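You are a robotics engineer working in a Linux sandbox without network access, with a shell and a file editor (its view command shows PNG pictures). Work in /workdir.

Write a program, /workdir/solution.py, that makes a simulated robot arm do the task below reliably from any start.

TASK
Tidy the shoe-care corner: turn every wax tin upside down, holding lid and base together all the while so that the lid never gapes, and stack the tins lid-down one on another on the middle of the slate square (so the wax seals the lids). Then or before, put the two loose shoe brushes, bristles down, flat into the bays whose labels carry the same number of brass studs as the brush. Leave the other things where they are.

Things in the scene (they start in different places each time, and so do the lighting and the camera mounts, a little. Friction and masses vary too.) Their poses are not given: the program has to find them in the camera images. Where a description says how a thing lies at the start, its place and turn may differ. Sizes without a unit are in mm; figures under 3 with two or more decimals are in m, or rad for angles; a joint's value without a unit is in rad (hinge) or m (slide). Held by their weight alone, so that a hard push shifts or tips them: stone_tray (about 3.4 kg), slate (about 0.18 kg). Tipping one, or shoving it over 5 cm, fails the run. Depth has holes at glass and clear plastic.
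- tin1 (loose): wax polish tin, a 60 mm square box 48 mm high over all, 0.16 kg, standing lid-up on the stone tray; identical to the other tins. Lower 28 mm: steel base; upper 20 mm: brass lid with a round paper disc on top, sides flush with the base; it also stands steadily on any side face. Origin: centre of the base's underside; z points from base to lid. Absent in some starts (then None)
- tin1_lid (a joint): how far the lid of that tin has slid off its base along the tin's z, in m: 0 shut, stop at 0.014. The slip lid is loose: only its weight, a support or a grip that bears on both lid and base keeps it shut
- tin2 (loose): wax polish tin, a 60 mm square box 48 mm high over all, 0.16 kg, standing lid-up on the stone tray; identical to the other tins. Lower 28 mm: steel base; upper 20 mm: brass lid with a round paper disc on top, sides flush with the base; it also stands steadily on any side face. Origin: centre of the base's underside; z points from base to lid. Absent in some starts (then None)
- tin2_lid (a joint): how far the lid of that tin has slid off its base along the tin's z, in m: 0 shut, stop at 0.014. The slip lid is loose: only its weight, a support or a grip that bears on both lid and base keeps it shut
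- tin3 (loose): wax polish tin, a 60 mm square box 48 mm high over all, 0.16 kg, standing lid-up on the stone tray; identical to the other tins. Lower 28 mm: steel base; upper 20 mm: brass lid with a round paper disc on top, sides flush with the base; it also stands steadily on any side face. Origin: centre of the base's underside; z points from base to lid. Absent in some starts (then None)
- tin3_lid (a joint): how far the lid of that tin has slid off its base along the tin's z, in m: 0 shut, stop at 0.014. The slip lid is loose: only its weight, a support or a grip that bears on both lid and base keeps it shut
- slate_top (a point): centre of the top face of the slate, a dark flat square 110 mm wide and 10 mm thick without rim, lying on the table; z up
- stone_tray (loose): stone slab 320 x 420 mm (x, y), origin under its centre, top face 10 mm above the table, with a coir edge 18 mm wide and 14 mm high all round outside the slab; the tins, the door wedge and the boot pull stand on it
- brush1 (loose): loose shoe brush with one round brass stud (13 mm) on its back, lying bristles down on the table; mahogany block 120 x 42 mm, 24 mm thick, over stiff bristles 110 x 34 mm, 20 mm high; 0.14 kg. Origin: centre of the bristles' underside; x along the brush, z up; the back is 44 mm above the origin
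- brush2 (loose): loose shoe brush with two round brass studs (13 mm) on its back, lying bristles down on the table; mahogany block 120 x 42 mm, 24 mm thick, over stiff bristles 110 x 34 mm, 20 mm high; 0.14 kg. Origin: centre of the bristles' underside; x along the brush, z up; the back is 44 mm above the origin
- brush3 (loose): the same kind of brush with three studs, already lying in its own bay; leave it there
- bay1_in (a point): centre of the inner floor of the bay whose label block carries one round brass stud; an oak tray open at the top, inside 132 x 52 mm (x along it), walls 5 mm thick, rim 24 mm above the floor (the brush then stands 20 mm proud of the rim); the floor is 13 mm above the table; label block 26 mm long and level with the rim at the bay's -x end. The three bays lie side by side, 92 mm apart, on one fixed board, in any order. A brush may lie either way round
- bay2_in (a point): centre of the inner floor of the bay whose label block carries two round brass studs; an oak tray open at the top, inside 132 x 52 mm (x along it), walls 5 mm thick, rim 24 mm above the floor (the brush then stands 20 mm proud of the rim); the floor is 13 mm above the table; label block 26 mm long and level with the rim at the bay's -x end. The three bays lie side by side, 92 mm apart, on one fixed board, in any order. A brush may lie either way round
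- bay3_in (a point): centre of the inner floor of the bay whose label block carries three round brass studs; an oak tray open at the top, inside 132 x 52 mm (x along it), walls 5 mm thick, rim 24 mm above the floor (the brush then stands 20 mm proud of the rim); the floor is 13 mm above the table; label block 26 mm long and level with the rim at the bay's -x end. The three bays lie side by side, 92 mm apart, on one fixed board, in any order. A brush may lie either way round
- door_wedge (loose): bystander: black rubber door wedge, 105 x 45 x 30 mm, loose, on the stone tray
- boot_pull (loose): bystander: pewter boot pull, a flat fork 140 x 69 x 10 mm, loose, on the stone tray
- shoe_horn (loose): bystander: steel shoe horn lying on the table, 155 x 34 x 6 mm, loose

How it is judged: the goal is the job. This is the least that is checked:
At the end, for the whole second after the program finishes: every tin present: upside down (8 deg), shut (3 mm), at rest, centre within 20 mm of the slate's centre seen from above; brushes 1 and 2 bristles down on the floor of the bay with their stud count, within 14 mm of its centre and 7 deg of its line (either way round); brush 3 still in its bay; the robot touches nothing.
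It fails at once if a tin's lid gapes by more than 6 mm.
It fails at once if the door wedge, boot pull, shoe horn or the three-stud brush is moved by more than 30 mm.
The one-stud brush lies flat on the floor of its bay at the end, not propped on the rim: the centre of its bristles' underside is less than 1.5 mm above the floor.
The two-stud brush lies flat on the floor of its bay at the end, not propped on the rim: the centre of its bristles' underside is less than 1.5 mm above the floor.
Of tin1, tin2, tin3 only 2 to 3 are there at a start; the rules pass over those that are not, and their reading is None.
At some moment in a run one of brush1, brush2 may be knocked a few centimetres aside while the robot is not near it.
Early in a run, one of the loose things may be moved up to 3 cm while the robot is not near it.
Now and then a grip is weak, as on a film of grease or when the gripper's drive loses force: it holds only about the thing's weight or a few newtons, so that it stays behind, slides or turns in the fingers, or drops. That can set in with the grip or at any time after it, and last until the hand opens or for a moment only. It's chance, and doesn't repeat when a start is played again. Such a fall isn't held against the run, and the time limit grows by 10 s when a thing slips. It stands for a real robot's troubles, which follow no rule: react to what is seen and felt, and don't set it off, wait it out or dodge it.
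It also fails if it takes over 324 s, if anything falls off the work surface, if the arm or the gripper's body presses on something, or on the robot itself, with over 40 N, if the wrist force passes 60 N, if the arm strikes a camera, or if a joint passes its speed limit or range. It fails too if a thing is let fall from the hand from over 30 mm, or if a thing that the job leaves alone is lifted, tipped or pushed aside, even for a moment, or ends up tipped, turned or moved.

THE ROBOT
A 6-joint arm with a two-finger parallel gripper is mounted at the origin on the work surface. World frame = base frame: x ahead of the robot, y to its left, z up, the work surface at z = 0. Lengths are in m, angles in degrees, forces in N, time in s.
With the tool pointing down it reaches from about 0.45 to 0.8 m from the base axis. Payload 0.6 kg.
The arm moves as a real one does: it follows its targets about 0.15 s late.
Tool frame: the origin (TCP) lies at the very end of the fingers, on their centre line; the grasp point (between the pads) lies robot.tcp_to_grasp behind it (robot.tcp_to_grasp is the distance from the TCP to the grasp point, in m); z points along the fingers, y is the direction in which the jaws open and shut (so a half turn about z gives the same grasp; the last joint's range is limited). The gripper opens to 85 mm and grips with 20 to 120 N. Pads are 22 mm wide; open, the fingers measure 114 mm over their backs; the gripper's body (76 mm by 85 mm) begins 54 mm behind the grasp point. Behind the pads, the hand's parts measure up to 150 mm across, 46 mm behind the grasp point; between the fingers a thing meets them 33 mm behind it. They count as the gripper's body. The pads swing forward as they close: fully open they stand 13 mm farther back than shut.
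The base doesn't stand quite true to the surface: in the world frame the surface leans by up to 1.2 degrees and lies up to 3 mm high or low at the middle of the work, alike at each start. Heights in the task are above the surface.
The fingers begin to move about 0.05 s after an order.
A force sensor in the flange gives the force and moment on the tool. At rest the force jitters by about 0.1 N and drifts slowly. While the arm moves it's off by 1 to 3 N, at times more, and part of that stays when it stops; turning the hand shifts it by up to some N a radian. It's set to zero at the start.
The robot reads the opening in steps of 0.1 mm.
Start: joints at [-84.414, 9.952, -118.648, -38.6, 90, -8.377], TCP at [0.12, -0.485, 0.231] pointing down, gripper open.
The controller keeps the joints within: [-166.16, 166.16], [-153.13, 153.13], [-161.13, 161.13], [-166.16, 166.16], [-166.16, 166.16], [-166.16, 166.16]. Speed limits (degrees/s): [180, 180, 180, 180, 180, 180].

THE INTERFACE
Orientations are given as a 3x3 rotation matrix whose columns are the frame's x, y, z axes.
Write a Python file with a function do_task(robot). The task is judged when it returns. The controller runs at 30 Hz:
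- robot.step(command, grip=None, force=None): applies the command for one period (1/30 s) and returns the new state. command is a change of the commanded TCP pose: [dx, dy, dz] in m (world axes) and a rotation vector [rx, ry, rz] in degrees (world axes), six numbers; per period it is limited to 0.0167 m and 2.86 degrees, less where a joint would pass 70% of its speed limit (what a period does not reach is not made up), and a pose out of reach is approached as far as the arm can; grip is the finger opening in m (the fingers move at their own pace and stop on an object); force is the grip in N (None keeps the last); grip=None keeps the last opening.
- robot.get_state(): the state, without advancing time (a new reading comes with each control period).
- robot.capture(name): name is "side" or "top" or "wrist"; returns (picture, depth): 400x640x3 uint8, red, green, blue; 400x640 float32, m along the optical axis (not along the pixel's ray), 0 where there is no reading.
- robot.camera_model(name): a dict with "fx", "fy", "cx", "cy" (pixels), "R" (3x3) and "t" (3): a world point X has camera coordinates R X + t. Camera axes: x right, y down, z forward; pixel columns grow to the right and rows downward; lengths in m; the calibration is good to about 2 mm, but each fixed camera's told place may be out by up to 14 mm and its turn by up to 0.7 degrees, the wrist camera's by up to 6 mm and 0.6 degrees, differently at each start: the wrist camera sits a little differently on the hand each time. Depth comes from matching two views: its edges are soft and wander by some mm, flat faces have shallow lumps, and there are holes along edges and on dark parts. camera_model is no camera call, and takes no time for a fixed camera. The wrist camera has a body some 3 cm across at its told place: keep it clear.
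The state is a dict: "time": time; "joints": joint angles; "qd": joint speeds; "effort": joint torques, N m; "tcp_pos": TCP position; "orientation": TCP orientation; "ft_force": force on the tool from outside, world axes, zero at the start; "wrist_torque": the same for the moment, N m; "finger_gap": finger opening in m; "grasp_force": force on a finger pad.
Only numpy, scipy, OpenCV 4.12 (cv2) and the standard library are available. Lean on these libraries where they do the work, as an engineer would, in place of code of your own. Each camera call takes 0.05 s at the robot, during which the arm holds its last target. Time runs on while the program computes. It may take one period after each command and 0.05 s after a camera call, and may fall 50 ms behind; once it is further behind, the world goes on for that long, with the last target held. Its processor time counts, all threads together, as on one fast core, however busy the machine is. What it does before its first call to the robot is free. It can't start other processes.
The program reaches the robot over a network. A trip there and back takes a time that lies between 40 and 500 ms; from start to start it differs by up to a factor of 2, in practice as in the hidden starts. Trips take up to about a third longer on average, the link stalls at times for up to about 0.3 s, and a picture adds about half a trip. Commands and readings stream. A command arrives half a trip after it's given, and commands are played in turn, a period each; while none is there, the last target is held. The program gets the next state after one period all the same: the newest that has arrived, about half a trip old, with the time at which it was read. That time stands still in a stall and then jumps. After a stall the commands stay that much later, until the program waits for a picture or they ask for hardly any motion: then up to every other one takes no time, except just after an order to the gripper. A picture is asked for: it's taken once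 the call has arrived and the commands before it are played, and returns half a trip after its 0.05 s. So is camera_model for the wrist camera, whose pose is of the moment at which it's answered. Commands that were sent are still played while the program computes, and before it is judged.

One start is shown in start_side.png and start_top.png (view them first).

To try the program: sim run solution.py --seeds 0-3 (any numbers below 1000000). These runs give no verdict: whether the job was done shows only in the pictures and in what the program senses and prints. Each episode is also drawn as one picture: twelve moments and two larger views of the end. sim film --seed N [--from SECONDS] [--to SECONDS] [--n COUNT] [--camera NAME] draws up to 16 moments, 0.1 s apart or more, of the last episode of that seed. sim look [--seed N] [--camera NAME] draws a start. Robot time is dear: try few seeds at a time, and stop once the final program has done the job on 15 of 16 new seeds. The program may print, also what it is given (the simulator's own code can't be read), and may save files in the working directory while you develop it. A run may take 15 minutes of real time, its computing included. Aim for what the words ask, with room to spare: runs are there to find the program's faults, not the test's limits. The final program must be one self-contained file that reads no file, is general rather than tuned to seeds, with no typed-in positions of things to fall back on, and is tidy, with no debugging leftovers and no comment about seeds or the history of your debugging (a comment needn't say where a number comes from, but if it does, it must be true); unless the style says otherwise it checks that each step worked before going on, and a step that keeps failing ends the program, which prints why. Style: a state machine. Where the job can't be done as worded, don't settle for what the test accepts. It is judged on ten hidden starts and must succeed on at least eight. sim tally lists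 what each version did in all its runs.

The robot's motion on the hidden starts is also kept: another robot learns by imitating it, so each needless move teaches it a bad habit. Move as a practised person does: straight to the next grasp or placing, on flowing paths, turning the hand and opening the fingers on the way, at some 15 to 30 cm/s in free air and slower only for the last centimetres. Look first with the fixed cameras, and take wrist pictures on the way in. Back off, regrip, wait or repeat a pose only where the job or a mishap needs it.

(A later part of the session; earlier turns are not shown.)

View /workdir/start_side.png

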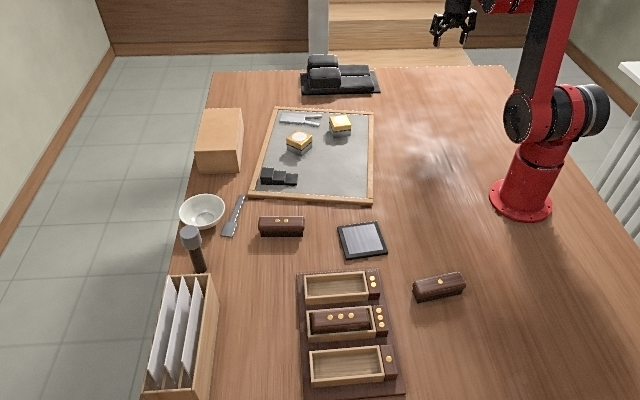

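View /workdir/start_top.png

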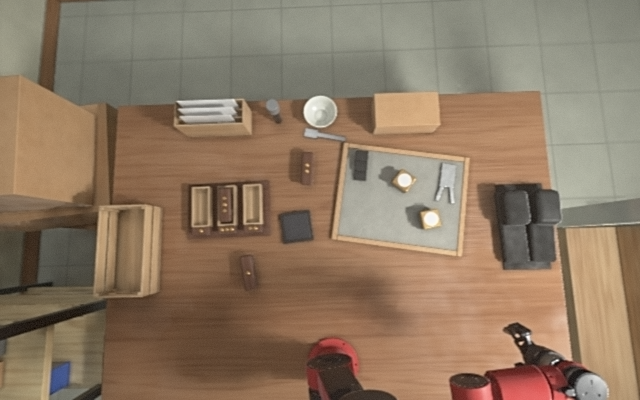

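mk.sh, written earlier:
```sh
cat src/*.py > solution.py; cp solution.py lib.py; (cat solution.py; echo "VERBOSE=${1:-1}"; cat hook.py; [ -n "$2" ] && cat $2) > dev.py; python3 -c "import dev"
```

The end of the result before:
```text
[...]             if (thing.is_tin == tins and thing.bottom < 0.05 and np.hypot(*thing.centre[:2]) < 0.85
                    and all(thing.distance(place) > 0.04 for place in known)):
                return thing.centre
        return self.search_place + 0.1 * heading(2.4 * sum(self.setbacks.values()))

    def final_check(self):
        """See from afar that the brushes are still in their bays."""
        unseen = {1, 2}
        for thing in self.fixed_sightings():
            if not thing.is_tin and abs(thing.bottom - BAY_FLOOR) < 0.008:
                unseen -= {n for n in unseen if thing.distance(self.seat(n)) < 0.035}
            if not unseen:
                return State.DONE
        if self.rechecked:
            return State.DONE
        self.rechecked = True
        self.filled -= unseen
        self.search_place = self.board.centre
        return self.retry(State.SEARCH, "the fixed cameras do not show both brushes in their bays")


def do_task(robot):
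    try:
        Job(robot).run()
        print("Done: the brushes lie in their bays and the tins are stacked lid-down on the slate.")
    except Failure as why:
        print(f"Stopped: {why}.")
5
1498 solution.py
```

```bash
cd /workdir; wc -l src/*; grep -E "^\s*(def|class) " solution.py | sort | uniq -d; awk 'length>104{print FILENAME": "FNR": "$0}' src/*.py; grep -niE "seed|debug|todo" solution.py; python3 - <<'E'
import ast,re
s=open('solution.py').read();t=ast.parse(s)
names=[n.name for n in ast.walk(t) if isinstance(n,(ast.FunctionDef,ast.ClassDef))]+re.findall(r'\b[A-Z][A-Z_]{2,}\b',s)+[a.asname or a.name for n in ast.walk(t) if isinstance(n,(ast.Import,ast.ImportFrom)) for a in n.names]
print({n for n in names if len(re.findall(r'\b'+n+r'\b',s))<2})
E
sed -n '/def overhead/,/def choose/p' src/e_job.py
```

```text
  271 src/a_head.py
  354 src/b_vision.py
  112 src/c_map.py
  142 src/d_arm.py
  619 src/e_job.py
 1498 total
    def __init__(self, robot):
src/b_vision.py: 211:         thing = Thing(kind, centre - axes[2] * SIZES[kind][2] / 2, np.arctan2(along[1], along[0]), axes[2])
src/d_arm.py: 132:         if np.linalg.norm(tcp - self.pose[:3]) > 0.009 or np.abs(R - orientation(self.pose)).max() > 0.06:
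src/e_job.py: 86:     picking = crowding(obstacles, [pick for _, pick, _, _ in options], open_gap(thing), first_look(thing))
src/e_job.py: 382:             return self.retry(State.SEARCH, "the brush shows no studs to count (it may lie on its side)")
src/e_job.py: 521:         legs = [(shifted(place, up=slow_from + 0.005), LOWER_SPEED), (shifted(place, up=slow_from), 0.025),
src/e_job.py: 543:             if thing.is_tin == result.is_tin and thing.distance(result.centre) < 0.03 and self.in_place(thing):
{'set_down', 'put_aside', 'read_board', 'TM_CCOEFF_NORMED', 'check_hold', 'survey', 'INTER_NEAREST', 'do_task', 'BORDER_REPLICATE', 'MORPH_CLOSE', 'INTER_LINEAR', 'RETR_EXTERNAL', 'carry', 'CC_STAT_AREA', 'choose', 'CHAIN_APPROX_NONE', 'final_check', 'search', 'verify'}
    def overhead(self, point, height):
        """A pose from which the wrist camera looks down on a place."""
        outward = np.arctan2(point[1], point[0])
        radius = np.clip(np.hypot(*point[:2]) - 0.01, 0.4, 0.72)
        yaw = outward + np.clip(wrap(self.arm.pose[3] - outward), -QUARTER, QUARTER)
        return unwind([*(radius * heading(outward))[:2], height, yaw, 0])

    def look(self, forget=None):
        """Take a wrist picture with the hand empty and bring the map up to date."""
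        view = self.arm.wrist_view()
        return view, self.take_in(view, forget)

    def take_in(self, view, forget=None):
        normals = view.normals()
        near = view.in_tool[..., 2] < 0.45
        points = view.points[near & view.squarely(normals) & eroded(~view.hand, 9)]
        self.world.refit_table(points[::20])
        if forget:
            self.world.remove(forget)
        self.world.merge(points, self.world.table)
        return find_things(view, self.world.table, normals)

    def seat(self, studs):
        """Centre of a brush that lies in its bay."""
        return self.board.bay(self.board.labels.index(studs)) + [0, 0, SIZES["brush"][2] / 2]

    def level_on_slate(self, tin):
        """How many tins lie under one that is over the slate; None if it is elsewhere."""
        if tin.distance(self.slate) < 0.04:
            return max(round((tin.bottom - self.slate[2]) / TIN_HEIGHT), 0)

    def in_place(self, thing):
        if thing.is_tin:
            level = self.level_on_slate(thing)
            return (thing.kind == "lid-down" and thing.lean < 4 * DEG
                    and thing.distance(self.slate) < 0.012
                    and abs(thing.bottom - self.slate[2] - level * TIN_HEIGHT) < 0.005)
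        slope = np.linalg.norm(thing.normal[:2] + self.board.slope)
        return (thing.studs > 0 and slope < 1.3 * DEG
                and thing.distance(self.seat(thing.studs)) < 0.011
                and -0.005 < thing.centre[2] - self.seat(thing.studs)[2] < 0.0015)

    def tick_off(self, thing):
        if thing.is_tin:
            self.stacked, self.stack_top = self.level_on_slate(thing) + 1, thing
        else:
            self.filled.add(thing.studs)

    def missing(self, tins):
        """How many tins, or brushes, are neither in place nor known to lie somewhere."""
        to_do = self.tin_count - self.stacked if tins else 3 - len(self.filled)
        return to_do - sum(thing.is_tin == tins for thing in self.loose)

    def plan(self, thing):
        """The next move for a thing, or None if there is no room for one."""
        obstacles, hand = self.obstacles(thing), self.arm.pose
        if not thing.is_tin:
            studs = thing.studs or min({1, 2, 3} - self.filled)
            places = [(Thing("brush", self.seat(studs), self.board.yaw + spin, studs=studs), 0)
                      for spin in (0, np.pi)]
            return best_move(thing, False, places, True, obstacles, hand)
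        if thing.kind == "ajar":
            places = [(replace(thing, yaw=thing.yaw + spin), 0) for spin in (0, np.pi)]
            move = best_move(thing, False, places, False, obstacles, hand)
        elif thing.kind == "lid-up":
            places = resting_places(obstacles, thing, "on-side", self.slate)
            move = best_move(thing, True, places, False, obstacles, hand)
        else:
            xy, yaw = self.slate[:2], self.slate_yaw
            if self.stacked:
                xy = self.stack_top.centre[:2] + np.clip(xy - self.stack_top.centre[:2], -0.004, 0.004)
                yaw = self.stack_top.yaw
            centre = np.r_[xy, self.slate[2] + (self.stacked + 0.5) * TIN_HEIGHT]
            places = [(Thing("lid-down", centre, yaw + k * np.pi / 4), 3 * (k % 2)) for k in range(8)]
            move = best_move(thing, thing.kind == "on-side", places, True, obstacles, hand)
        if move is None:  # first bring it to where there is room
            places = [(result, cost + 10) for result, cost
                      in resting_places(obstacles, thing, thing.kind, self.slate)]
            move = best_move(thing, False, places, False, obstacles, hand)
        return move

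    def hover(self):
        return shifted(self.move.place, up=0.018 if self.thing.is_tin else 0.036)

    def dropped(self, state):
        return state["finger_gap"] < 0.5 * self.thing.size[1]

    def weak(self, state):
        """Whether the pads press less than they have done in this grip; if so, squeeze harder."""
        self.firm_force = max(self.firm_force, state["grasp_force"])
        weak = state["grasp_force"] < 0.85 * self.firm_force
        if weak:
            self.weakened, self.arm.force = True, self.FULL_FORCE
        return weak

    def lose(self, why):
        """The hand is empty and the thing's whereabouts unknown."""
        self.arm.brake()
        self.search_place = self.arm.state["tcp_pos"]
        self.lead_out = [(shifted(self.arm.pose, back=0.02, up=0.04), NEAR_SPEED)]
        return self.retry(State.SEARCH, why)

    # The states.

    def survey(self):
        """Find everything roughly with the top camera."""
        view = self.arm.fixed_view("top")
        if self.arm.camera is None:
            self.arm.calibrate_wrist()
        table, normals = table_plane(view), view.normals()
        things = find_things(view, table, normals)
        seen = view.points[view.squarely(normals) & (view.points[..., 2] > -0.05)
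                           & (view.points[..., 0] > 0.12)]
        own = solve_arm(self.arm.pose[None])[2][0]
        seen = seen[(seen[:, 2] < 0.12) | (cdist(seen[:, :2], own[:, :2]).min(1) > 0.25)]
        self.world.merge(seen, table)
        for thing in things:
            thing.centre[2], thing.normal = above(thing.centre, table), UP
        tins = [t for t in things if t.is_tin and abs(t.bottom - SLATE_HEIGHT) < 0.008]
        brushes = sorted((t for t in things if not t.is_tin and t.bottom < 0.022),
                         key=lambda t: t.bottom)
        slate = find_slate(view, table)
        self.board = self.world.find_board(brushes[-1]) if len(brushes) == 3 else None
        if len(tins) not in (2, 3) or not slate or not self.board:
            return self.retry(State.SURVEY, "the top camera does not show all of the things")
        self.slate, self.slate_yaw = slate
        self.loose, self.tin_count = brushes[:2] + tins, len(tins)
        return State.READ_BOARD

    def read_board(self):
        """On the way to the first brush, measure the bays and read their labels."""
        spot = self.board.centre - 0.015 * heading(self.board.yaw)
        self.travel(unwind([*spot[:2], 0.2, self.board.yaw, 0]))
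        rough = self.board
        view = self.arm.wrist_view()
        self.world.refit_table(view.points[view.valid & eroded(~view.hand, 9)][::20])
        board = refine_board(view, self.world.table, rough)
        labels = board and read_labels(view, board)
        if not labels:
            return self.retry(State.READ_BOARD, "cannot make out the bays")
        self.board = replace(board, labels=labels)
        # What the top camera was out by here, it is out by elsewhere too.
        offset = (board.centre - rough.centre) * [1, 1, 0]
        self.world.shift(offset)
        self.slate = self.slate + offset
        for thing in self.loose:
            thing.centre = thing.centre + offset + [0, 0, self.world.table @ [*thing.centre[:2], 1]]
        self.take_in(view)
        return State.CHOOSE

    def choose(self):
```

```bash
cd /workdir && cat mk.sh && cat ed.py && awk 'length>104{print FILENAME":"FNR": "$0}' src/*.py; wc -l src/*
```

```bash
cd /workdir && cat src/e_job.py
```

```text
cat src/*.py > solution.py; cp solution.py lib.py; (cat solution.py; echo "VERBOSE=${1:-1}"; cat hook.py; [ -n "$2" ] && cat $2) > dev.py; python3 -c "import dev"
def rep(f,a,b):
    s=open(f).read(); assert s.count(a)==1,(f,a,s.count(a)); open(f,'w').write(s.replace(a,b))
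def cut(f,a,b,new):
    s=open(f).read(); i=s.index(a); j=s.index(b,i) if b else len(s); open(f,'w').write(s[:i]+new+s[j:])
A,B,C,D,E=['src/'+n+'.py' for n in('a_head','b_vision','c_map','d_arm','e_job')]
src/b_vision.py:211:         thing = Thing(kind, centre - axes[2] * SIZES[kind][2] / 2, np.arctan2(along[1], along[0]), axes[2])
src/d_arm.py:132:         if np.linalg.norm(tcp - self.pose[:3]) > 0.009 or np.abs(R - orientation(self.pose)).max() > 0.06:
src/e_job.py:86:     picking = crowding(obstacles, [pick for _, pick, _, _ in options], open_gap(thing), first_look(thing))
src/e_job.py:382:             return self.retry(State.SEARCH, "the brush shows no studs to count (it may lie on its side)")
src/e_job.py:521:         legs = [(shifted(place, up=slow_from + 0.005), LOWER_SPEED), (shifted(place, up=slow_from), 0.025),
src/e_job.py:543:             if thing.is_tin == result.is_tin and thing.distance(result.centre) < 0.03 and self.in_place(thing):
  271 src/a_head.py
  354 src/b_vision.py
  112 src/c_map.py
  142 src/d_arm.py
  619 src/e_job.py
 1498 total
```

```text
# -------------------------------------------------------------------- planning

@dataclass
class Move:
    """One pick and place."""
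    cost: float
    grip: Grip
    pick: np.ndarray
    place: np.ndarray
    result: Thing
    final: bool  # the thing then lies where it belongs


CLOSE_LOOK = 0.06  # how far back from a grasp the hand looks at a thing whose place it knows
SAME_SIDE = 30 * DEG  # a grasp within this turn of the hand needs no second look


def first_look(thing):
    return 0.09 if thing.is_tin else 0.11


def open_gap(thing):
    return FULL_GAP if thing.is_tin else 0.064


def crowding(obstacles, poses, gap, back):
    """Cost, in seconds, of having little room or joint travel at each pose, and on the way
    between it and a pose drawn back along the fingers."""
    way = np.array([poses] * 3)
    way[..., :3] -= np.linspace(0, back, 3)[:, None, None] * orientation(way[0])[:, :, 2]
    way = way.reshape(-1, 5)
    free = obstacles.clearance(way, gap, at_work=True).reshape(3, -1).min(0)
    spare = solve_arm(way)[1].reshape(3, -1).min(0)
    return np.where(free < 0.006, np.inf,
                    200 * np.maximum(0.022 - free, 0) + 12 * np.maximum(12 * DEG - spare, 0))


def pick_options(thing, turning):
    """(grip, hand pose, heading against the thing's, cost) of each way to take hold."""
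    if thing.kind == "on-side" and turning:
        spins = [0]
    elif thing.kind in ("on-side", "ajar", "brush"):
        spins = [0, np.pi]
    else:
        spins = np.arange(4) * QUARTER
    for rank, grip in enumerate(grips_for(thing.kind, turning)):
        for spin in spins:
            flipped = thing.kind == "on-side" and spin
            held = replace(grip, offset=grip.offset * [-1, 1]) if flipped else grip
            slope = np.arctan(-(thing.normal @ heading(thing.yaw + spin)) / thing.normal[2])
            slope *= abs(slope) > 3 * DEG
            yield held, held.pose(thing.centre, thing.yaw + spin, slope), spin * bool(flipped), rank


def resting_places(obstacles, thing, kind, slate):
    """(result, cost) for free, flat places near where a thing lies, at which it can wait
    for the next grip."""
    world, heights = obstacles.world, obstacles.height
    spots = []
    if thing.lean < 4 * DEG and above(thing.centre, world.table) - thing.size[2] / 2 < 0.018:
        spots.append((0.0, np.r_[thing.centre[:2], thing.bottom]))
    for distance, angle in product((0.03, 0.07, 0.13, 0.2), np.arange(8) * np.pi / 4):
        spot = thing.centre + distance * heading(angle)
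        spot[2] = world.surface(heights, spot)
        rough = world.roughness(heights, spot, thing.size[0] / 2 + 0.015)
        if above(spot, world.table) < 0.018 and rough < 0.008 and 0.42 < np.hypot(*spot[:2]) < 0.75:
            spots.append((0.3 + 8 * distance + 500 * max(rough - 0.004, 0), spot))
    spots = [(cost, spot) for cost, spot in spots if np.linalg.norm(spot[:2] - slate[:2]) > 0.13]
    places = [(Thing(kind, spot + UP * SIZES[kind][2] / 2, thing.yaw + k * 15 * DEG), cost)
              for cost, spot in sorted(spots, key=lambda s: s[0])[:6] for k in range(24)]
    if not places:
        return []
    onward = [rank + crowding(obstacles, [grip.pose(r.centre, r.yaw, 0) for r, _ in places],
                              FULL_GAP, CLOSE_LOOK)
              for rank, grip in enumerate(grips_for(kind, kind != "lid-down"))]
    return [(result, cost + extra) for (result, cost), extra in zip(places, np.min(onward, axis=0))
            if extra < np.inf]


def best_move(thing, turning, places, final, obstacles, hand):
    """The quickest roomy pick and place that brings a thing to one of the places, or None."""
    best = None
    if not places:
        return None
    options = list(pick_options(thing, turning))
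    picking = crowding(obstacles, [pick for _, pick, _, _ in options], open_gap(thing), first_look(thing))
    for (grip, pick, spin, rank), cost in zip(options, picking):
        if cost == np.inf:
            continue
        poses = np.array([grip.pose(result.centre, result.yaw + spin, -QUARTER * turning)
                          for result, _ in places])
        cost += 3 * (np.abs(pick[3:] - hand[3:]).max() > SAME_SIDE and thing.distance(hand) < 0.12)
        costs = (cost + rank + travel_time(hand, pick) + travel_time(pick, poses)
                 + 0.3 * np.abs(poses[:, 3] - pick[3]) + [price for _, price in places]
                 + crowding(obstacles, poses, open_gap(thing), 0.08 if final else 0.05))
        i = costs.argmin()
        if costs[i] < (best.cost if best else np.inf):
            best = Move(costs[i], grip, pick, poses[i], places[i][0], final)
    return best


# --------------------------------------------------------------- state machine

class State(Enum):
    SURVEY = auto()
    READ_BOARD = auto()
    CHOOSE = auto()
    FIND_SLATE = auto()
    APPROACH = auto()
    GRASP = auto()
    CARRY = auto()
    CHECK_HOLD = auto()
    PUT_ASIDE = auto()
    SET_DOWN = auto()
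    VERIFY = auto()
    SEARCH = auto()
    FINAL_CHECK = auto()
    DONE = auto()


class Job:
    """Each state is the method of its name, and returns the next state."""
    MOST_SETBACKS = 5
    TIME_LIMIT = 300
    TIN_FORCE, BRUSH_FORCE, FULL_FORCE = 45, 35, 120

    def __init__(self, robot):
        self.arm = Arm(robot)
        self.world = HeightMap()
        self.board = self.slate = self.slate_yaw = None
        self.slate_known = False
        self.loose = []  # things still to be dealt with
        self.tin_count = self.stacked = 0
        self.stack_top = None
        self.filled = {3}  # stud counts of the bays that hold their brush
        self.thing = self.move = None
        self.look_closely = False  # the thing's pose is already known to a few mm
        self.firm_force, self.weakened, self.corrections = 0.0, False, 0  # of the present grip
        self.rechecked = False
        self.search_place = None
        self.lead_out = []  # legs that get the hand clear before its next move
        self.setbacks = Counter()

    def run(self):
        state = State.SURVEY
        while state is not State.DONE:
            if self.arm.state["time"] > self.TIME_LIMIT and state is State.CHOOSE:
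                raise Failure("out of time")
            state = getattr(self, state.name.lower())()

    def retry(self, state, why):
        """Go on with a state after a step has failed, unless it keeps failing."""
        print(f"{self.arm.state['time']:.1f} s: {why}")
        key = why, self.stacked, len(self.filled)
        self.setbacks[key] += 1
        if self.setbacks[key] > self.MOST_SETBACKS:
            raise Failure(f"{why}, again and again")
        return state

    # Shared by the states.

    def obstacles(self, without=None):
        return Obstacles(self.world, self.arm.camera, without)

    def travel(self, goal, grip=None, **how):
        """Go to a pose through free air."""
        legs, self.lead_out = self.lead_out, []
        start = legs[-1][0] if legs else self.arm.pose
        obstacles, width = self.obstacles(), grip.size[1] if grip else FULL_GAP
        way = route(start, goal, obstacles, width, grip)
        if way is None:  # go by way of an upright pose
            via = self.overhead((start + goal) / 2, max(start[2], goal[2], 0.16))
            via[3] = (start[3] + goal[3]) / 2
            halves = [route(a, b, obstacles, width, grip) for a, b in ((start, via), (via, goal))]
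            if None in halves:
                raise Failure(f"no free way to {np.round(goal[:3], 2)}")
            way = halves[0] + halves[1]
        return self.arm.move(legs + way, **how)

    def overhead(self, point, height):
        """A pose from which the wrist camera looks down on a place."""
        outward = np.arctan2(point[1], point[0])
        radius = np.clip(np.hypot(*point[:2]) - 0.01, 0.4, 0.72)
        yaw = outward + np.clip(wrap(self.arm.pose[3] - outward), -QUARTER, QUARTER)
        return unwind([*(radius * heading(outward))[:2], height, yaw, 0])

    def look(self, forget=None):
        """Take a wrist picture with the hand empty and bring the map up to date."""
        view = self.arm.wrist_view()
        return view, self.take_in(view, forget)

    def take_in(self, view, forget=None):
        normals = view.normals()
        near = view.in_tool[..., 2] < 0.45
        points = view.points[near & view.squarely(normals) & eroded(~view.hand, 9)]
        self.world.refit_table(points[::20])
        if forget:
            self.world.remove(forget)
        self.world.merge(points, self.world.table)
        return find_things(view, self.world.table, normals)

    def seat(self, studs):
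        """Centre of a brush that lies in its bay."""
        return self.board.bay(self.board.labels.index(studs)) + [0, 0, SIZES["brush"][2] / 2]

    def level_on_slate(self, tin):
        """How many tins lie under one that is over the slate; None if it is elsewhere."""
        if tin.distance(self.slate) < 0.04:
            return max(round((tin.bottom - self.slate[2]) / TIN_HEIGHT), 0)

    def in_place(self, thing):
        if thing.is_tin:
            level = self.level_on_slate(thing)
            return (thing.kind == "lid-down" and thing.lean < 4 * DEG
                    and thing.distance(self.slate) < 0.012
                    and abs(thing.bottom - self.slate[2] - level * TIN_HEIGHT) < 0.005)
        slope = np.linalg.norm(thing.normal[:2] + self.board.slope)
        return (thing.studs > 0 and slope < 1.3 * DEG
                and thing.distance(self.seat(thing.studs)) < 0.011
                and -0.005 < thing.centre[2] - self.seat(thing.studs)[2] < 0.0015)

    def tick_off(self, thing):
        if thing.is_tin:
            self.stacked, self.stack_top = self.level_on_slate(thing) + 1, thing
        else:
            self.filled.add(thing.studs)

    def missing(self, tins):
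        """How many tins, or brushes, are neither in place nor known to lie somewhere."""
        to_do = self.tin_count - self.stacked if tins else 3 - len(self.filled)
        return to_do - sum(thing.is_tin == tins for thing in self.loose)

    def plan(self, thing):
        """The next move for a thing, or None if there is no room for one."""
        obstacles, hand = self.obstacles(thing), self.arm.pose
        if not thing.is_tin:
            studs = thing.studs or min({1, 2, 3} - self.filled)
            places = [(Thing("brush", self.seat(studs), self.board.yaw + spin, studs=studs), 0)
                      for spin in (0, np.pi)]
            return best_move(thing, False, places, True, obstacles, hand)
        if thing.kind == "ajar":
            places = [(replace(thing, yaw=thing.yaw + spin), 0) for spin in (0, np.pi)]
            move = best_move(thing, False, places, False, obstacles, hand)
        elif thing.kind == "lid-up":
            places = resting_places(obstacles, thing, "on-side", self.slate)
            move = best_move(thing, True, places, False, obstacles, hand)
        else:
            xy, yaw = self.slate[:2], self.slate_yaw
            if self.stacked:
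                xy = self.stack_top.centre[:2] + np.clip(xy - self.stack_top.centre[:2], -0.004, 0.004)
                yaw = self.stack_top.yaw
            centre = np.r_[xy, self.slate[2] + (self.stacked + 0.5) * TIN_HEIGHT]
            places = [(Thing("lid-down", centre, yaw + k * np.pi / 4), 3 * (k % 2)) for k in range(8)]
            move = best_move(thing, thing.kind == "on-side", places, True, obstacles, hand)
        if move is None:  # first bring it to where there is room
            places = [(result, cost + 10) for result, cost
                      in resting_places(obstacles, thing, thing.kind, self.slate)]
            move = best_move(thing, False, places, False, obstacles, hand)
        return move

    def hover(self):
        return shifted(self.move.place, up=0.018 if self.thing.is_tin else 0.036)

    def dropped(self, state):
        return state["finger_gap"] < 0.5 * self.thing.size[1]

    def weak(self, state):
        """Whether the pads press less than they have done in this grip; if so, squeeze harder."""
        self.firm_force = max(self.firm_force, state["grasp_force"])
        weak = state["grasp_force"] < 0.85 * self.firm_force
        if weak:
            self.weakened, self.arm.force = True, self.FULL_FORCE
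        return weak

    def lose(self, why):
        """The hand is empty and the thing's whereabouts unknown."""
        self.arm.brake()
        self.search_place = self.arm.state["tcp_pos"]
        self.lead_out = [(shifted(self.arm.pose, back=0.02, up=0.04), NEAR_SPEED)]
        return self.retry(State.SEARCH, why)

    # The states.

    def survey(self):
        """Find everything roughly with the top camera."""
        view = self.arm.fixed_view("top")
        if self.arm.camera is None:
            self.arm.calibrate_wrist()
        table, normals = table_plane(view), view.normals()
        things = find_things(view, table, normals)
        seen = view.points[view.squarely(normals) & (view.points[..., 2] > -0.05)
                           & (view.points[..., 0] > 0.12)]
        own = solve_arm(self.arm.pose[None])[2][0]
        seen = seen[(seen[:, 2] < 0.12) | (cdist(seen[:, :2], own[:, :2]).min(1) > 0.25)]
        self.world.merge(seen, table)
        for thing in things:
            thing.centre[2], thing.normal = above(thing.centre, table), UP
        tins = [t for t in things if t.is_tin and abs(t.bottom - SLATE_HEIGHT) < 0.008]
        brushes = sorted((t for t in things if not t.is_tin and t.bottom < 0.022),
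                         key=lambda t: t.bottom)
        slate = find_slate(view, table)
        self.board = self.world.find_board(brushes[-1]) if len(brushes) == 3 else None
        if len(tins) not in (2, 3) or not slate or not self.board:
            return self.retry(State.SURVEY, "the top camera does not show all of the things")
        self.slate, self.slate_yaw = slate
        self.loose, self.tin_count = brushes[:2] + tins, len(tins)
        return State.READ_BOARD

    def read_board(self):
        """On the way to the first brush, measure the bays and read their labels."""
        spot = self.board.centre - 0.015 * heading(self.board.yaw)
        self.travel(unwind([*spot[:2], 0.2, self.board.yaw, 0]))
        rough = self.board
        view = self.arm.wrist_view()
        self.world.refit_table(view.points[view.valid & eroded(~view.hand, 9)][::20])
        board = refine_board(view, self.world.table, rough)
        labels = board and read_labels(view, board)
        if not labels:
            return self.retry(State.READ_BOARD, "cannot make out the bays")
        self.board = replace(board, labels=labels)
        # What the top camera was out by here, it is out by elsewhere too.
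        offset = (board.centre - rough.centre) * [1, 1, 0]
        self.world.shift(offset)
        self.slate = self.slate + offset
        for thing in self.loose:
            thing.centre = thing.centre + offset + [0, 0, self.world.table @ [*thing.centre[:2], 1]]
< truncated lines 327-332 >
...rue) > 0 or self.missing(tins=False) > 0:
            return State.SEARCH
        if not self.loose:
            return State.FINAL_CHECK
        brushes = [thing for thing in self.loose if not thing.is_tin]
        if not brushes and not self.slate_known:
            return State.FIND_SLATE
        astray = [t for t in self.loose if t.is_tin and t.distance(self.slate) < 0.09]
        begun = [t for t in self.loose if t.kind != "lid-up"]
        in_bays = [t for t in brushes if t.distance(self.board.centre) < 0.13]
        for group in (in_bays, brushes, astray, [] if astray else begun, [] if astray else self.loose):
            moves = [(move, thing) for thing in group if (move := self.plan(thing))]
            if moves:
                self.move, self.thing = min(moves, key=lambda m: m[0].cost)
                return State.APPROACH
        self.search_place = self.loose[0].centre
        return self.retry(State.SEARCH, "no room to take hold of what is left")

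    def find_slate(self):
        """On the way to the tins, measure the slate."""
        self.travel(self.overhead(self.slate, 0.15), gap=FULL_GAP)
        view, _ = self.look()
        slate = find_slate(view, self.world.table)
        if not slate:
            view = self.arm.fixed_view("top")
            self.slate = (find_slate(view, table_plane(view)) or [self.slate])[0]
            return self.retry(State.FIND_SLATE, "cannot make out the slate")
        (self.slate, self.slate_yaw), self.slate_known = slate, True
        return State.CHOOSE

    def approach(self):
        """Come in towards the grasp and measure the thing from there."""
        old, close = self.thing, self.look_closely
        self.look_closely = False
        back = CLOSE_LOOK if close else first_look(old)
        self.travel(shifted(self.move.pick, back=back), gap=open_gap(old))
        _, things = self.look(forget=old)
        others = [t for t in self.loose if t is not old]
        things = [t for t in things if t.is_tin == old.is_tin and t.studs != 3
                  and t.distance(old.centre) < 0.08 and not self.in_place(t)
                  and all(t.distance(other.centre) > 0.04 for other in others)]
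        self.loose = others
        if not things:
            self.search_place = old.centre
            return self.retry(State.SEARCH, f"the {old.name} is not where it was")
        self.thing = min(things, key=lambda t: t.distance(old.centre))
        self.world.add(self.thing)
        self.loose.append(self.thing)
        if not old.is_tin and self.thing.studs not in {1, 2} - self.filled:
            self.search_place = self.thing.centre
            return self.retry(State.SEARCH, "the brush shows no studs to count (it may lie on its side)")
        self.move = self.plan(self.thing)
        if self.move is None:
            return self.retry(State.CHOOSE, f"no room to take hold of the {old.name}")
        if np.abs(self.move.pick[3:] - self.arm.pose[3:]).max() > SAME_SIDE:
            self.look_closely = True
            return self.retry(State.APPROACH, f"the {old.name} has to be taken from another side")
        return State.GRASP

    def grasp(self):
        arm, thing, pick = self.arm, self.thing, self.move.pick
        calm = arm.state["ft_force"]
        lined_up = shifted(pick, back=0.045 if thing.is_tin else 0.03)
        if not arm.move([(lined_up, 0.2), (shifted(pick, back=0.015), NEAR_SPEED), (pick, LOWER_SPEED)],
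                        blend=0.3, stop=lambda s: np.linalg.norm(s["ft_force"] - calm) > 12):
            arm.halt()
            self.lead_out = [(shifted(arm.pose, back=0.05), NEAR_SPEED)]
            return self.retry(State.APPROACH, f"the hand met something on the way to the {thing.name}")
        arm.gap, arm.force = 0.0, self.TIN_FORCE if thing.is_tin else self.BRUSH_FORCE
        firm = arm.hold(1.5, lambda s: s["grasp_force"] > 0.7 * arm.force or self.dropped(s))
        if not firm or abs(arm.state["finger_gap"] - thing.size[1]) > 0.004:
            self.let_go(open_gap(thing))
            return self.retry(State.APPROACH, f"no firm grip on the {thing.name}")
        if thing.kind == "ajar":
            self.let_go(FULL_GAP)
            return self.retry(State.APPROACH, "a tin's lid was ajar and has been squeezed shut")
        self.firm_force, self.weakened, self.corrections = 0.0, False, 0
        return State.CARRY

    def let_go(self, gap):
        self.arm.gap = gap
        self.arm.hold(1.5, lambda s: s["finger_gap"] > min(gap - 0.004, self.thing.size[1] + 0.006))
        self.lead_out = [(shifted(self.arm.pose, back=0.05), 0.14)]

    def carry(self):
        """Lift, and bring the thing over its place, turning it on the way."""
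        arm, thing, ground = self.arm, self.thing, self.arm.pose
        hover, lifting, load = self.hover(), True, arm.state["ft_force"][2]

        def floor():  # a thing that has slipped may hang lower
            return hover[2] + 0.025 if self.weakened and not lifting else -np.inf

        def trouble(state):
            nonlocal lifting, load
            lifting &= arm.pose[2] < ground[2] + 0.012
            load += 0.1 * (state["ft_force"][2] - load)
            self.weakened |= not lifting and state["ft_force"][2] - load > 8
            lid_near_level = thing.kind == "on-side" and ground[4] - 45 * DEG < arm.pose[4] < ground[4]
            return (self.weak(state) and (lifting or lid_near_level)) or self.dropped(state)

        self.loose.remove(thing)
        self.world.remove(thing)
        self.lead_out = [(shifted(ground, up=0.004), 0.025),
                         (shifted(ground, up=0.02 if thing.is_tin else 0.042), NEAR_SPEED)]
        if self.travel(hover, self.move.grip, stop=trouble, floor=floor):
            return State.CHECK_HOLD
        if self.dropped(arm.state):
            return self.lose(f"the {thing.name} slipped out of the hand")
        if not lifting:  # turning on would let the lid slide off
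            arm.brake()
            return self.retry(State.PUT_ASIDE, "the grip on the tin weakened as it began to turn")
        # Lifting on would pull a lid off its base, or lose the thing further up.
        arm.gap = open_gap(thing)
        arm.halt()
        self.let_go(open_gap(thing))
        self.loose.append(thing)
        self.world.add(thing)
        self.look_closely = True
        return self.retry(State.APPROACH, f"the grip on the {thing.name} gave way at the lift")

    def check_hold(self):
        """See how the thing sits in the fingers now, and allow for it."""
        move, view = self.move, self.arm.wrist_view()
        if self.dropped(self.arm.state):
            return self.lose(f"the {self.thing.name} slipped out of the hand")
        grip = measure_grip(view, move.grip, self.thing.name)
        if grip is None:
            return self.retry(State.PUT_ASIDE, f"cannot see how the {self.thing.name} is held")
        turned = abs(wrap(grip.tilt - move.grip.tilt))
        slid = np.linalg.norm(grip.offset - move.grip.offset)
        if turned < 2.5 * DEG and slid < 0.003:
            return State.SET_DOWN
        place = grip.pose(move.result.centre, move.place[3], move.place[4] - move.grip.tilt)
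        place[2] = max(place[2], move.place[2] - 0.002)  # never count on more room below
        self.move = replace(move, grip=grip, place=place)
        if turned < 2.5 * DEG and slid < 0.006:
            return State.SET_DOWN
        why = f"the {self.thing.name} has shifted in the fingers"
        if (self.corrections >= 2 or turned > 25 * DEG or slid > 0.03
                or crowding(self.obstacles(), [place], open_gap(self.thing), 0.05)[0] == np.inf):
            return self.retry(State.PUT_ASIDE, why)
        self.corrections, self.weakened = self.corrections + 1, True
        hover = self.hover()
        hover[2] = max(hover[2], self.arm.pose[2])
        self.arm.move([(hover, NEAR_SPEED)], blend=0.3)
        return self.retry(State.CHECK_HOLD if turned > 5 * DEG else State.SET_DOWN, why)

    def put_aside(self):
        """Set a badly held thing down on its nearest face, to take it up afresh."""
        thing, grip, obstacles = self.thing, self.move.grip, self.obstacles()
        turned = self.arm.pose[4] - grip.tilt + 10 * DEG  # when in doubt, turn back
        quarters = round(turned / QUARTER) if thing.is_tin else 0
        tilt = np.clip(grip.tilt + quarters * QUARTER, -45 * DEG, 55 * DEG)
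        kind = thing.kind if quarters % 2 == 0 else "lid-up" if thing.kind == "on-side" else "on-side"
        places = resting_places(obstacles, thing, kind, self.slate)
        poses = [grip.pose(result.centre, result.yaw, tilt - grip.tilt) for result, _ in places]
        poses = [shifted(pose, up=0.015) for pose in poses]
        costs = [np.inf]
        if places:
            costs = (crowding(obstacles, poses, FULL_GAP, 0.05) + travel_time(self.arm.pose, poses)
                     + [cost for _, cost in places])
        if min(costs) == np.inf:
            raise Failure(f"nowhere to put the badly held {thing.name}")
        place = poses[np.argmin(costs)]
        if not self.travel(shifted(place, up=0.012), grip, stop=self.dropped):
            return self.lose(f"the {thing.name} slipped out of the hand")
        self.arm.hold(0.3)
        self.lower([(shifted(place, up=-0.045), 1.3 * CREEP_SPEED)], self.dropped)
        self.let_go(FULL_GAP)
        self.search_place = self.arm.state["tcp_pos"]
        return State.SEARCH

    def lower(self, legs, give_up):
        """Go down until a support is felt; False if there is none, or on giving up."""
        calm, felt = self.arm.state["ft_force"][2], False

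        def stop(state):
            nonlocal felt
            felt = state["ft_force"][2] - calm > CONTACT_FORCE
            return felt or give_up(state)

        if not self.arm.move(legs, blend=0.2, stop=stop) or self.arm.hold(0.25, stop):
            self.arm.halt()
        return felt

    def set_down(self):
        """Lower until the thing is felt to rest, and let go."""
        place = self.move.place
        slow_from = 0.010 if self.weakened else 0.004
        legs = [(shifted(place, up=slow_from + 0.005), LOWER_SPEED), (shifted(place, up=slow_from), 0.025),
                (shifted(place, up=-0.004), CREEP_SPEED)]
        was_weak = self.weakened
        if not self.lower(legs, lambda s: (self.weak(s) and not was_weak) or self.dropped(s)):
            self.lower([(shifted(place, up=-0.015), CREEP_SPEED)], self.dropped)
        self.let_go(open_gap(self.thing))
        self.world.add(self.move.result)
        if self.move.final:
            return State.VERIFY
        self.loose.append(self.move.result)  # the next approach checks how it lies
        self.look_closely = True
        return State.CHOOSE

    def verify(self):
        """Draw back and see that the thing lies as it should."""
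        result = self.move.result
        away = shifted(self.arm.pose, back=0.08, up=0.01)
        away[4] /= 2
        self.arm.move(self.lead_out + [(away, 0.2)], blend=0.35)
        self.lead_out = []
        _, things = self.look(forget=result)
        for thing in things:
            if thing.is_tin == result.is_tin and thing.distance(result.centre) < 0.03 and self.in_place(thing):
                self.world.add(thing)
                self.tick_off(thing)
                return State.CHOOSE
        self.world.add(result)
        self.search_place = result.centre
        return self.retry(State.SEARCH, f"the {result.name} does not lie as it should")

    def search(self):
        """After a mishap: look down on the place and take stock of what lies there."""
        self.travel(self.overhead(self.search_place, 0.21), gap=FULL_GAP)
        view, things = self.look()
        self.loose = [old for old in self.loose if not view.shows(old.centre)
                      and all(t.is_tin != old.is_tin or t.distance(old.centre) > 0.04 for t in things)]
        if view.shows(self.slate) and self.slate_known:
            slate = find_slate(view, self.world.table)
            if slate and np.linalg.norm(slate[0] - self.slate) > 0.01:
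                self.slate, self.slate_yaw = slate
            if self.world.surface(self.world.height, self.slate) < self.slate[2] + 0.02:
                self.stacked = 0
        for thing in sorted(things, key=lambda t: t.centre[2]):
            if self.in_place(thing):
                self.tick_off(thing)
            elif thing.studs != 3:
                self.loose.append(thing)
                self.filled.discard(thing.studs)
                if thing.is_tin and thing.distance(self.slate) < 0.03:
                    self.stacked = self.level_on_slate(thing)
                    self.stack_top = Thing("lid-down", self.slate, self.slate_yaw)
        for tins in (True, False):
            if self.missing(tins) > 0:
                self.search_place = self.stray(tins)
                return self.retry(State.SEARCH, "cannot find a tin" if tins else
                                  "cannot find a brush, or it is not bristles down")
        return State.CHOOSE

    def fixed_sightings(self):
        """What the two fixed cameras see, with heights counted from the table."""
        for name in ("top", "side"):
            view = self.arm.fixed_view(name)
            table = table_plane(view)
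            for thing in find_things(view, table, view.normals()):
                thing.centre[2] = above(thing.centre, table)
                yield thing

    def stray(self, tins):
        """Where to look next for a tin, or a brush, that is not accounted for."""
        known = [thing.centre for thing in self.loose] + [self.seat(n) for n in self.filled]
        known += [self.slate] * bool(self.stacked)
        for thing in self.fixed_sightings():
            if (thing.is_tin == tins and thing.bottom < 0.05 and np.hypot(*thing.centre[:2]) < 0.85
                    and all(thing.distance(place) > 0.04 for place in known)):
                return thing.centre
        return self.search_place + 0.1 * heading(2.4 * sum(self.setbacks.values()))

    def final_check(self):
        """See from afar that the brushes are still in their bays."""
        unseen = {1, 2}
        for thing in self.fixed_sightings():
            if not thing.is_tin and abs(thing.bottom - BAY_FLOOR) < 0.008:
                unseen -= {n for n in unseen if thing.distance(self.seat(n)) < 0.035}
            if not unseen:
                return State.DONE
        if self.rechecked:
            return State.DONE
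        self.rechecked = True
        self.filled -= unseen
        self.search_place = self.board.centre
        return self.retry(State.SEARCH, "the fixed cameras do not show both brushes in their bays")


def do_task(robot):
    try:
        Job(robot).run()
        print("Done: the brushes lie in their bays and the tins are stacked lid-down on the slate.")
    except Failure as why:
        print(f"Stopped: {why}.")
```

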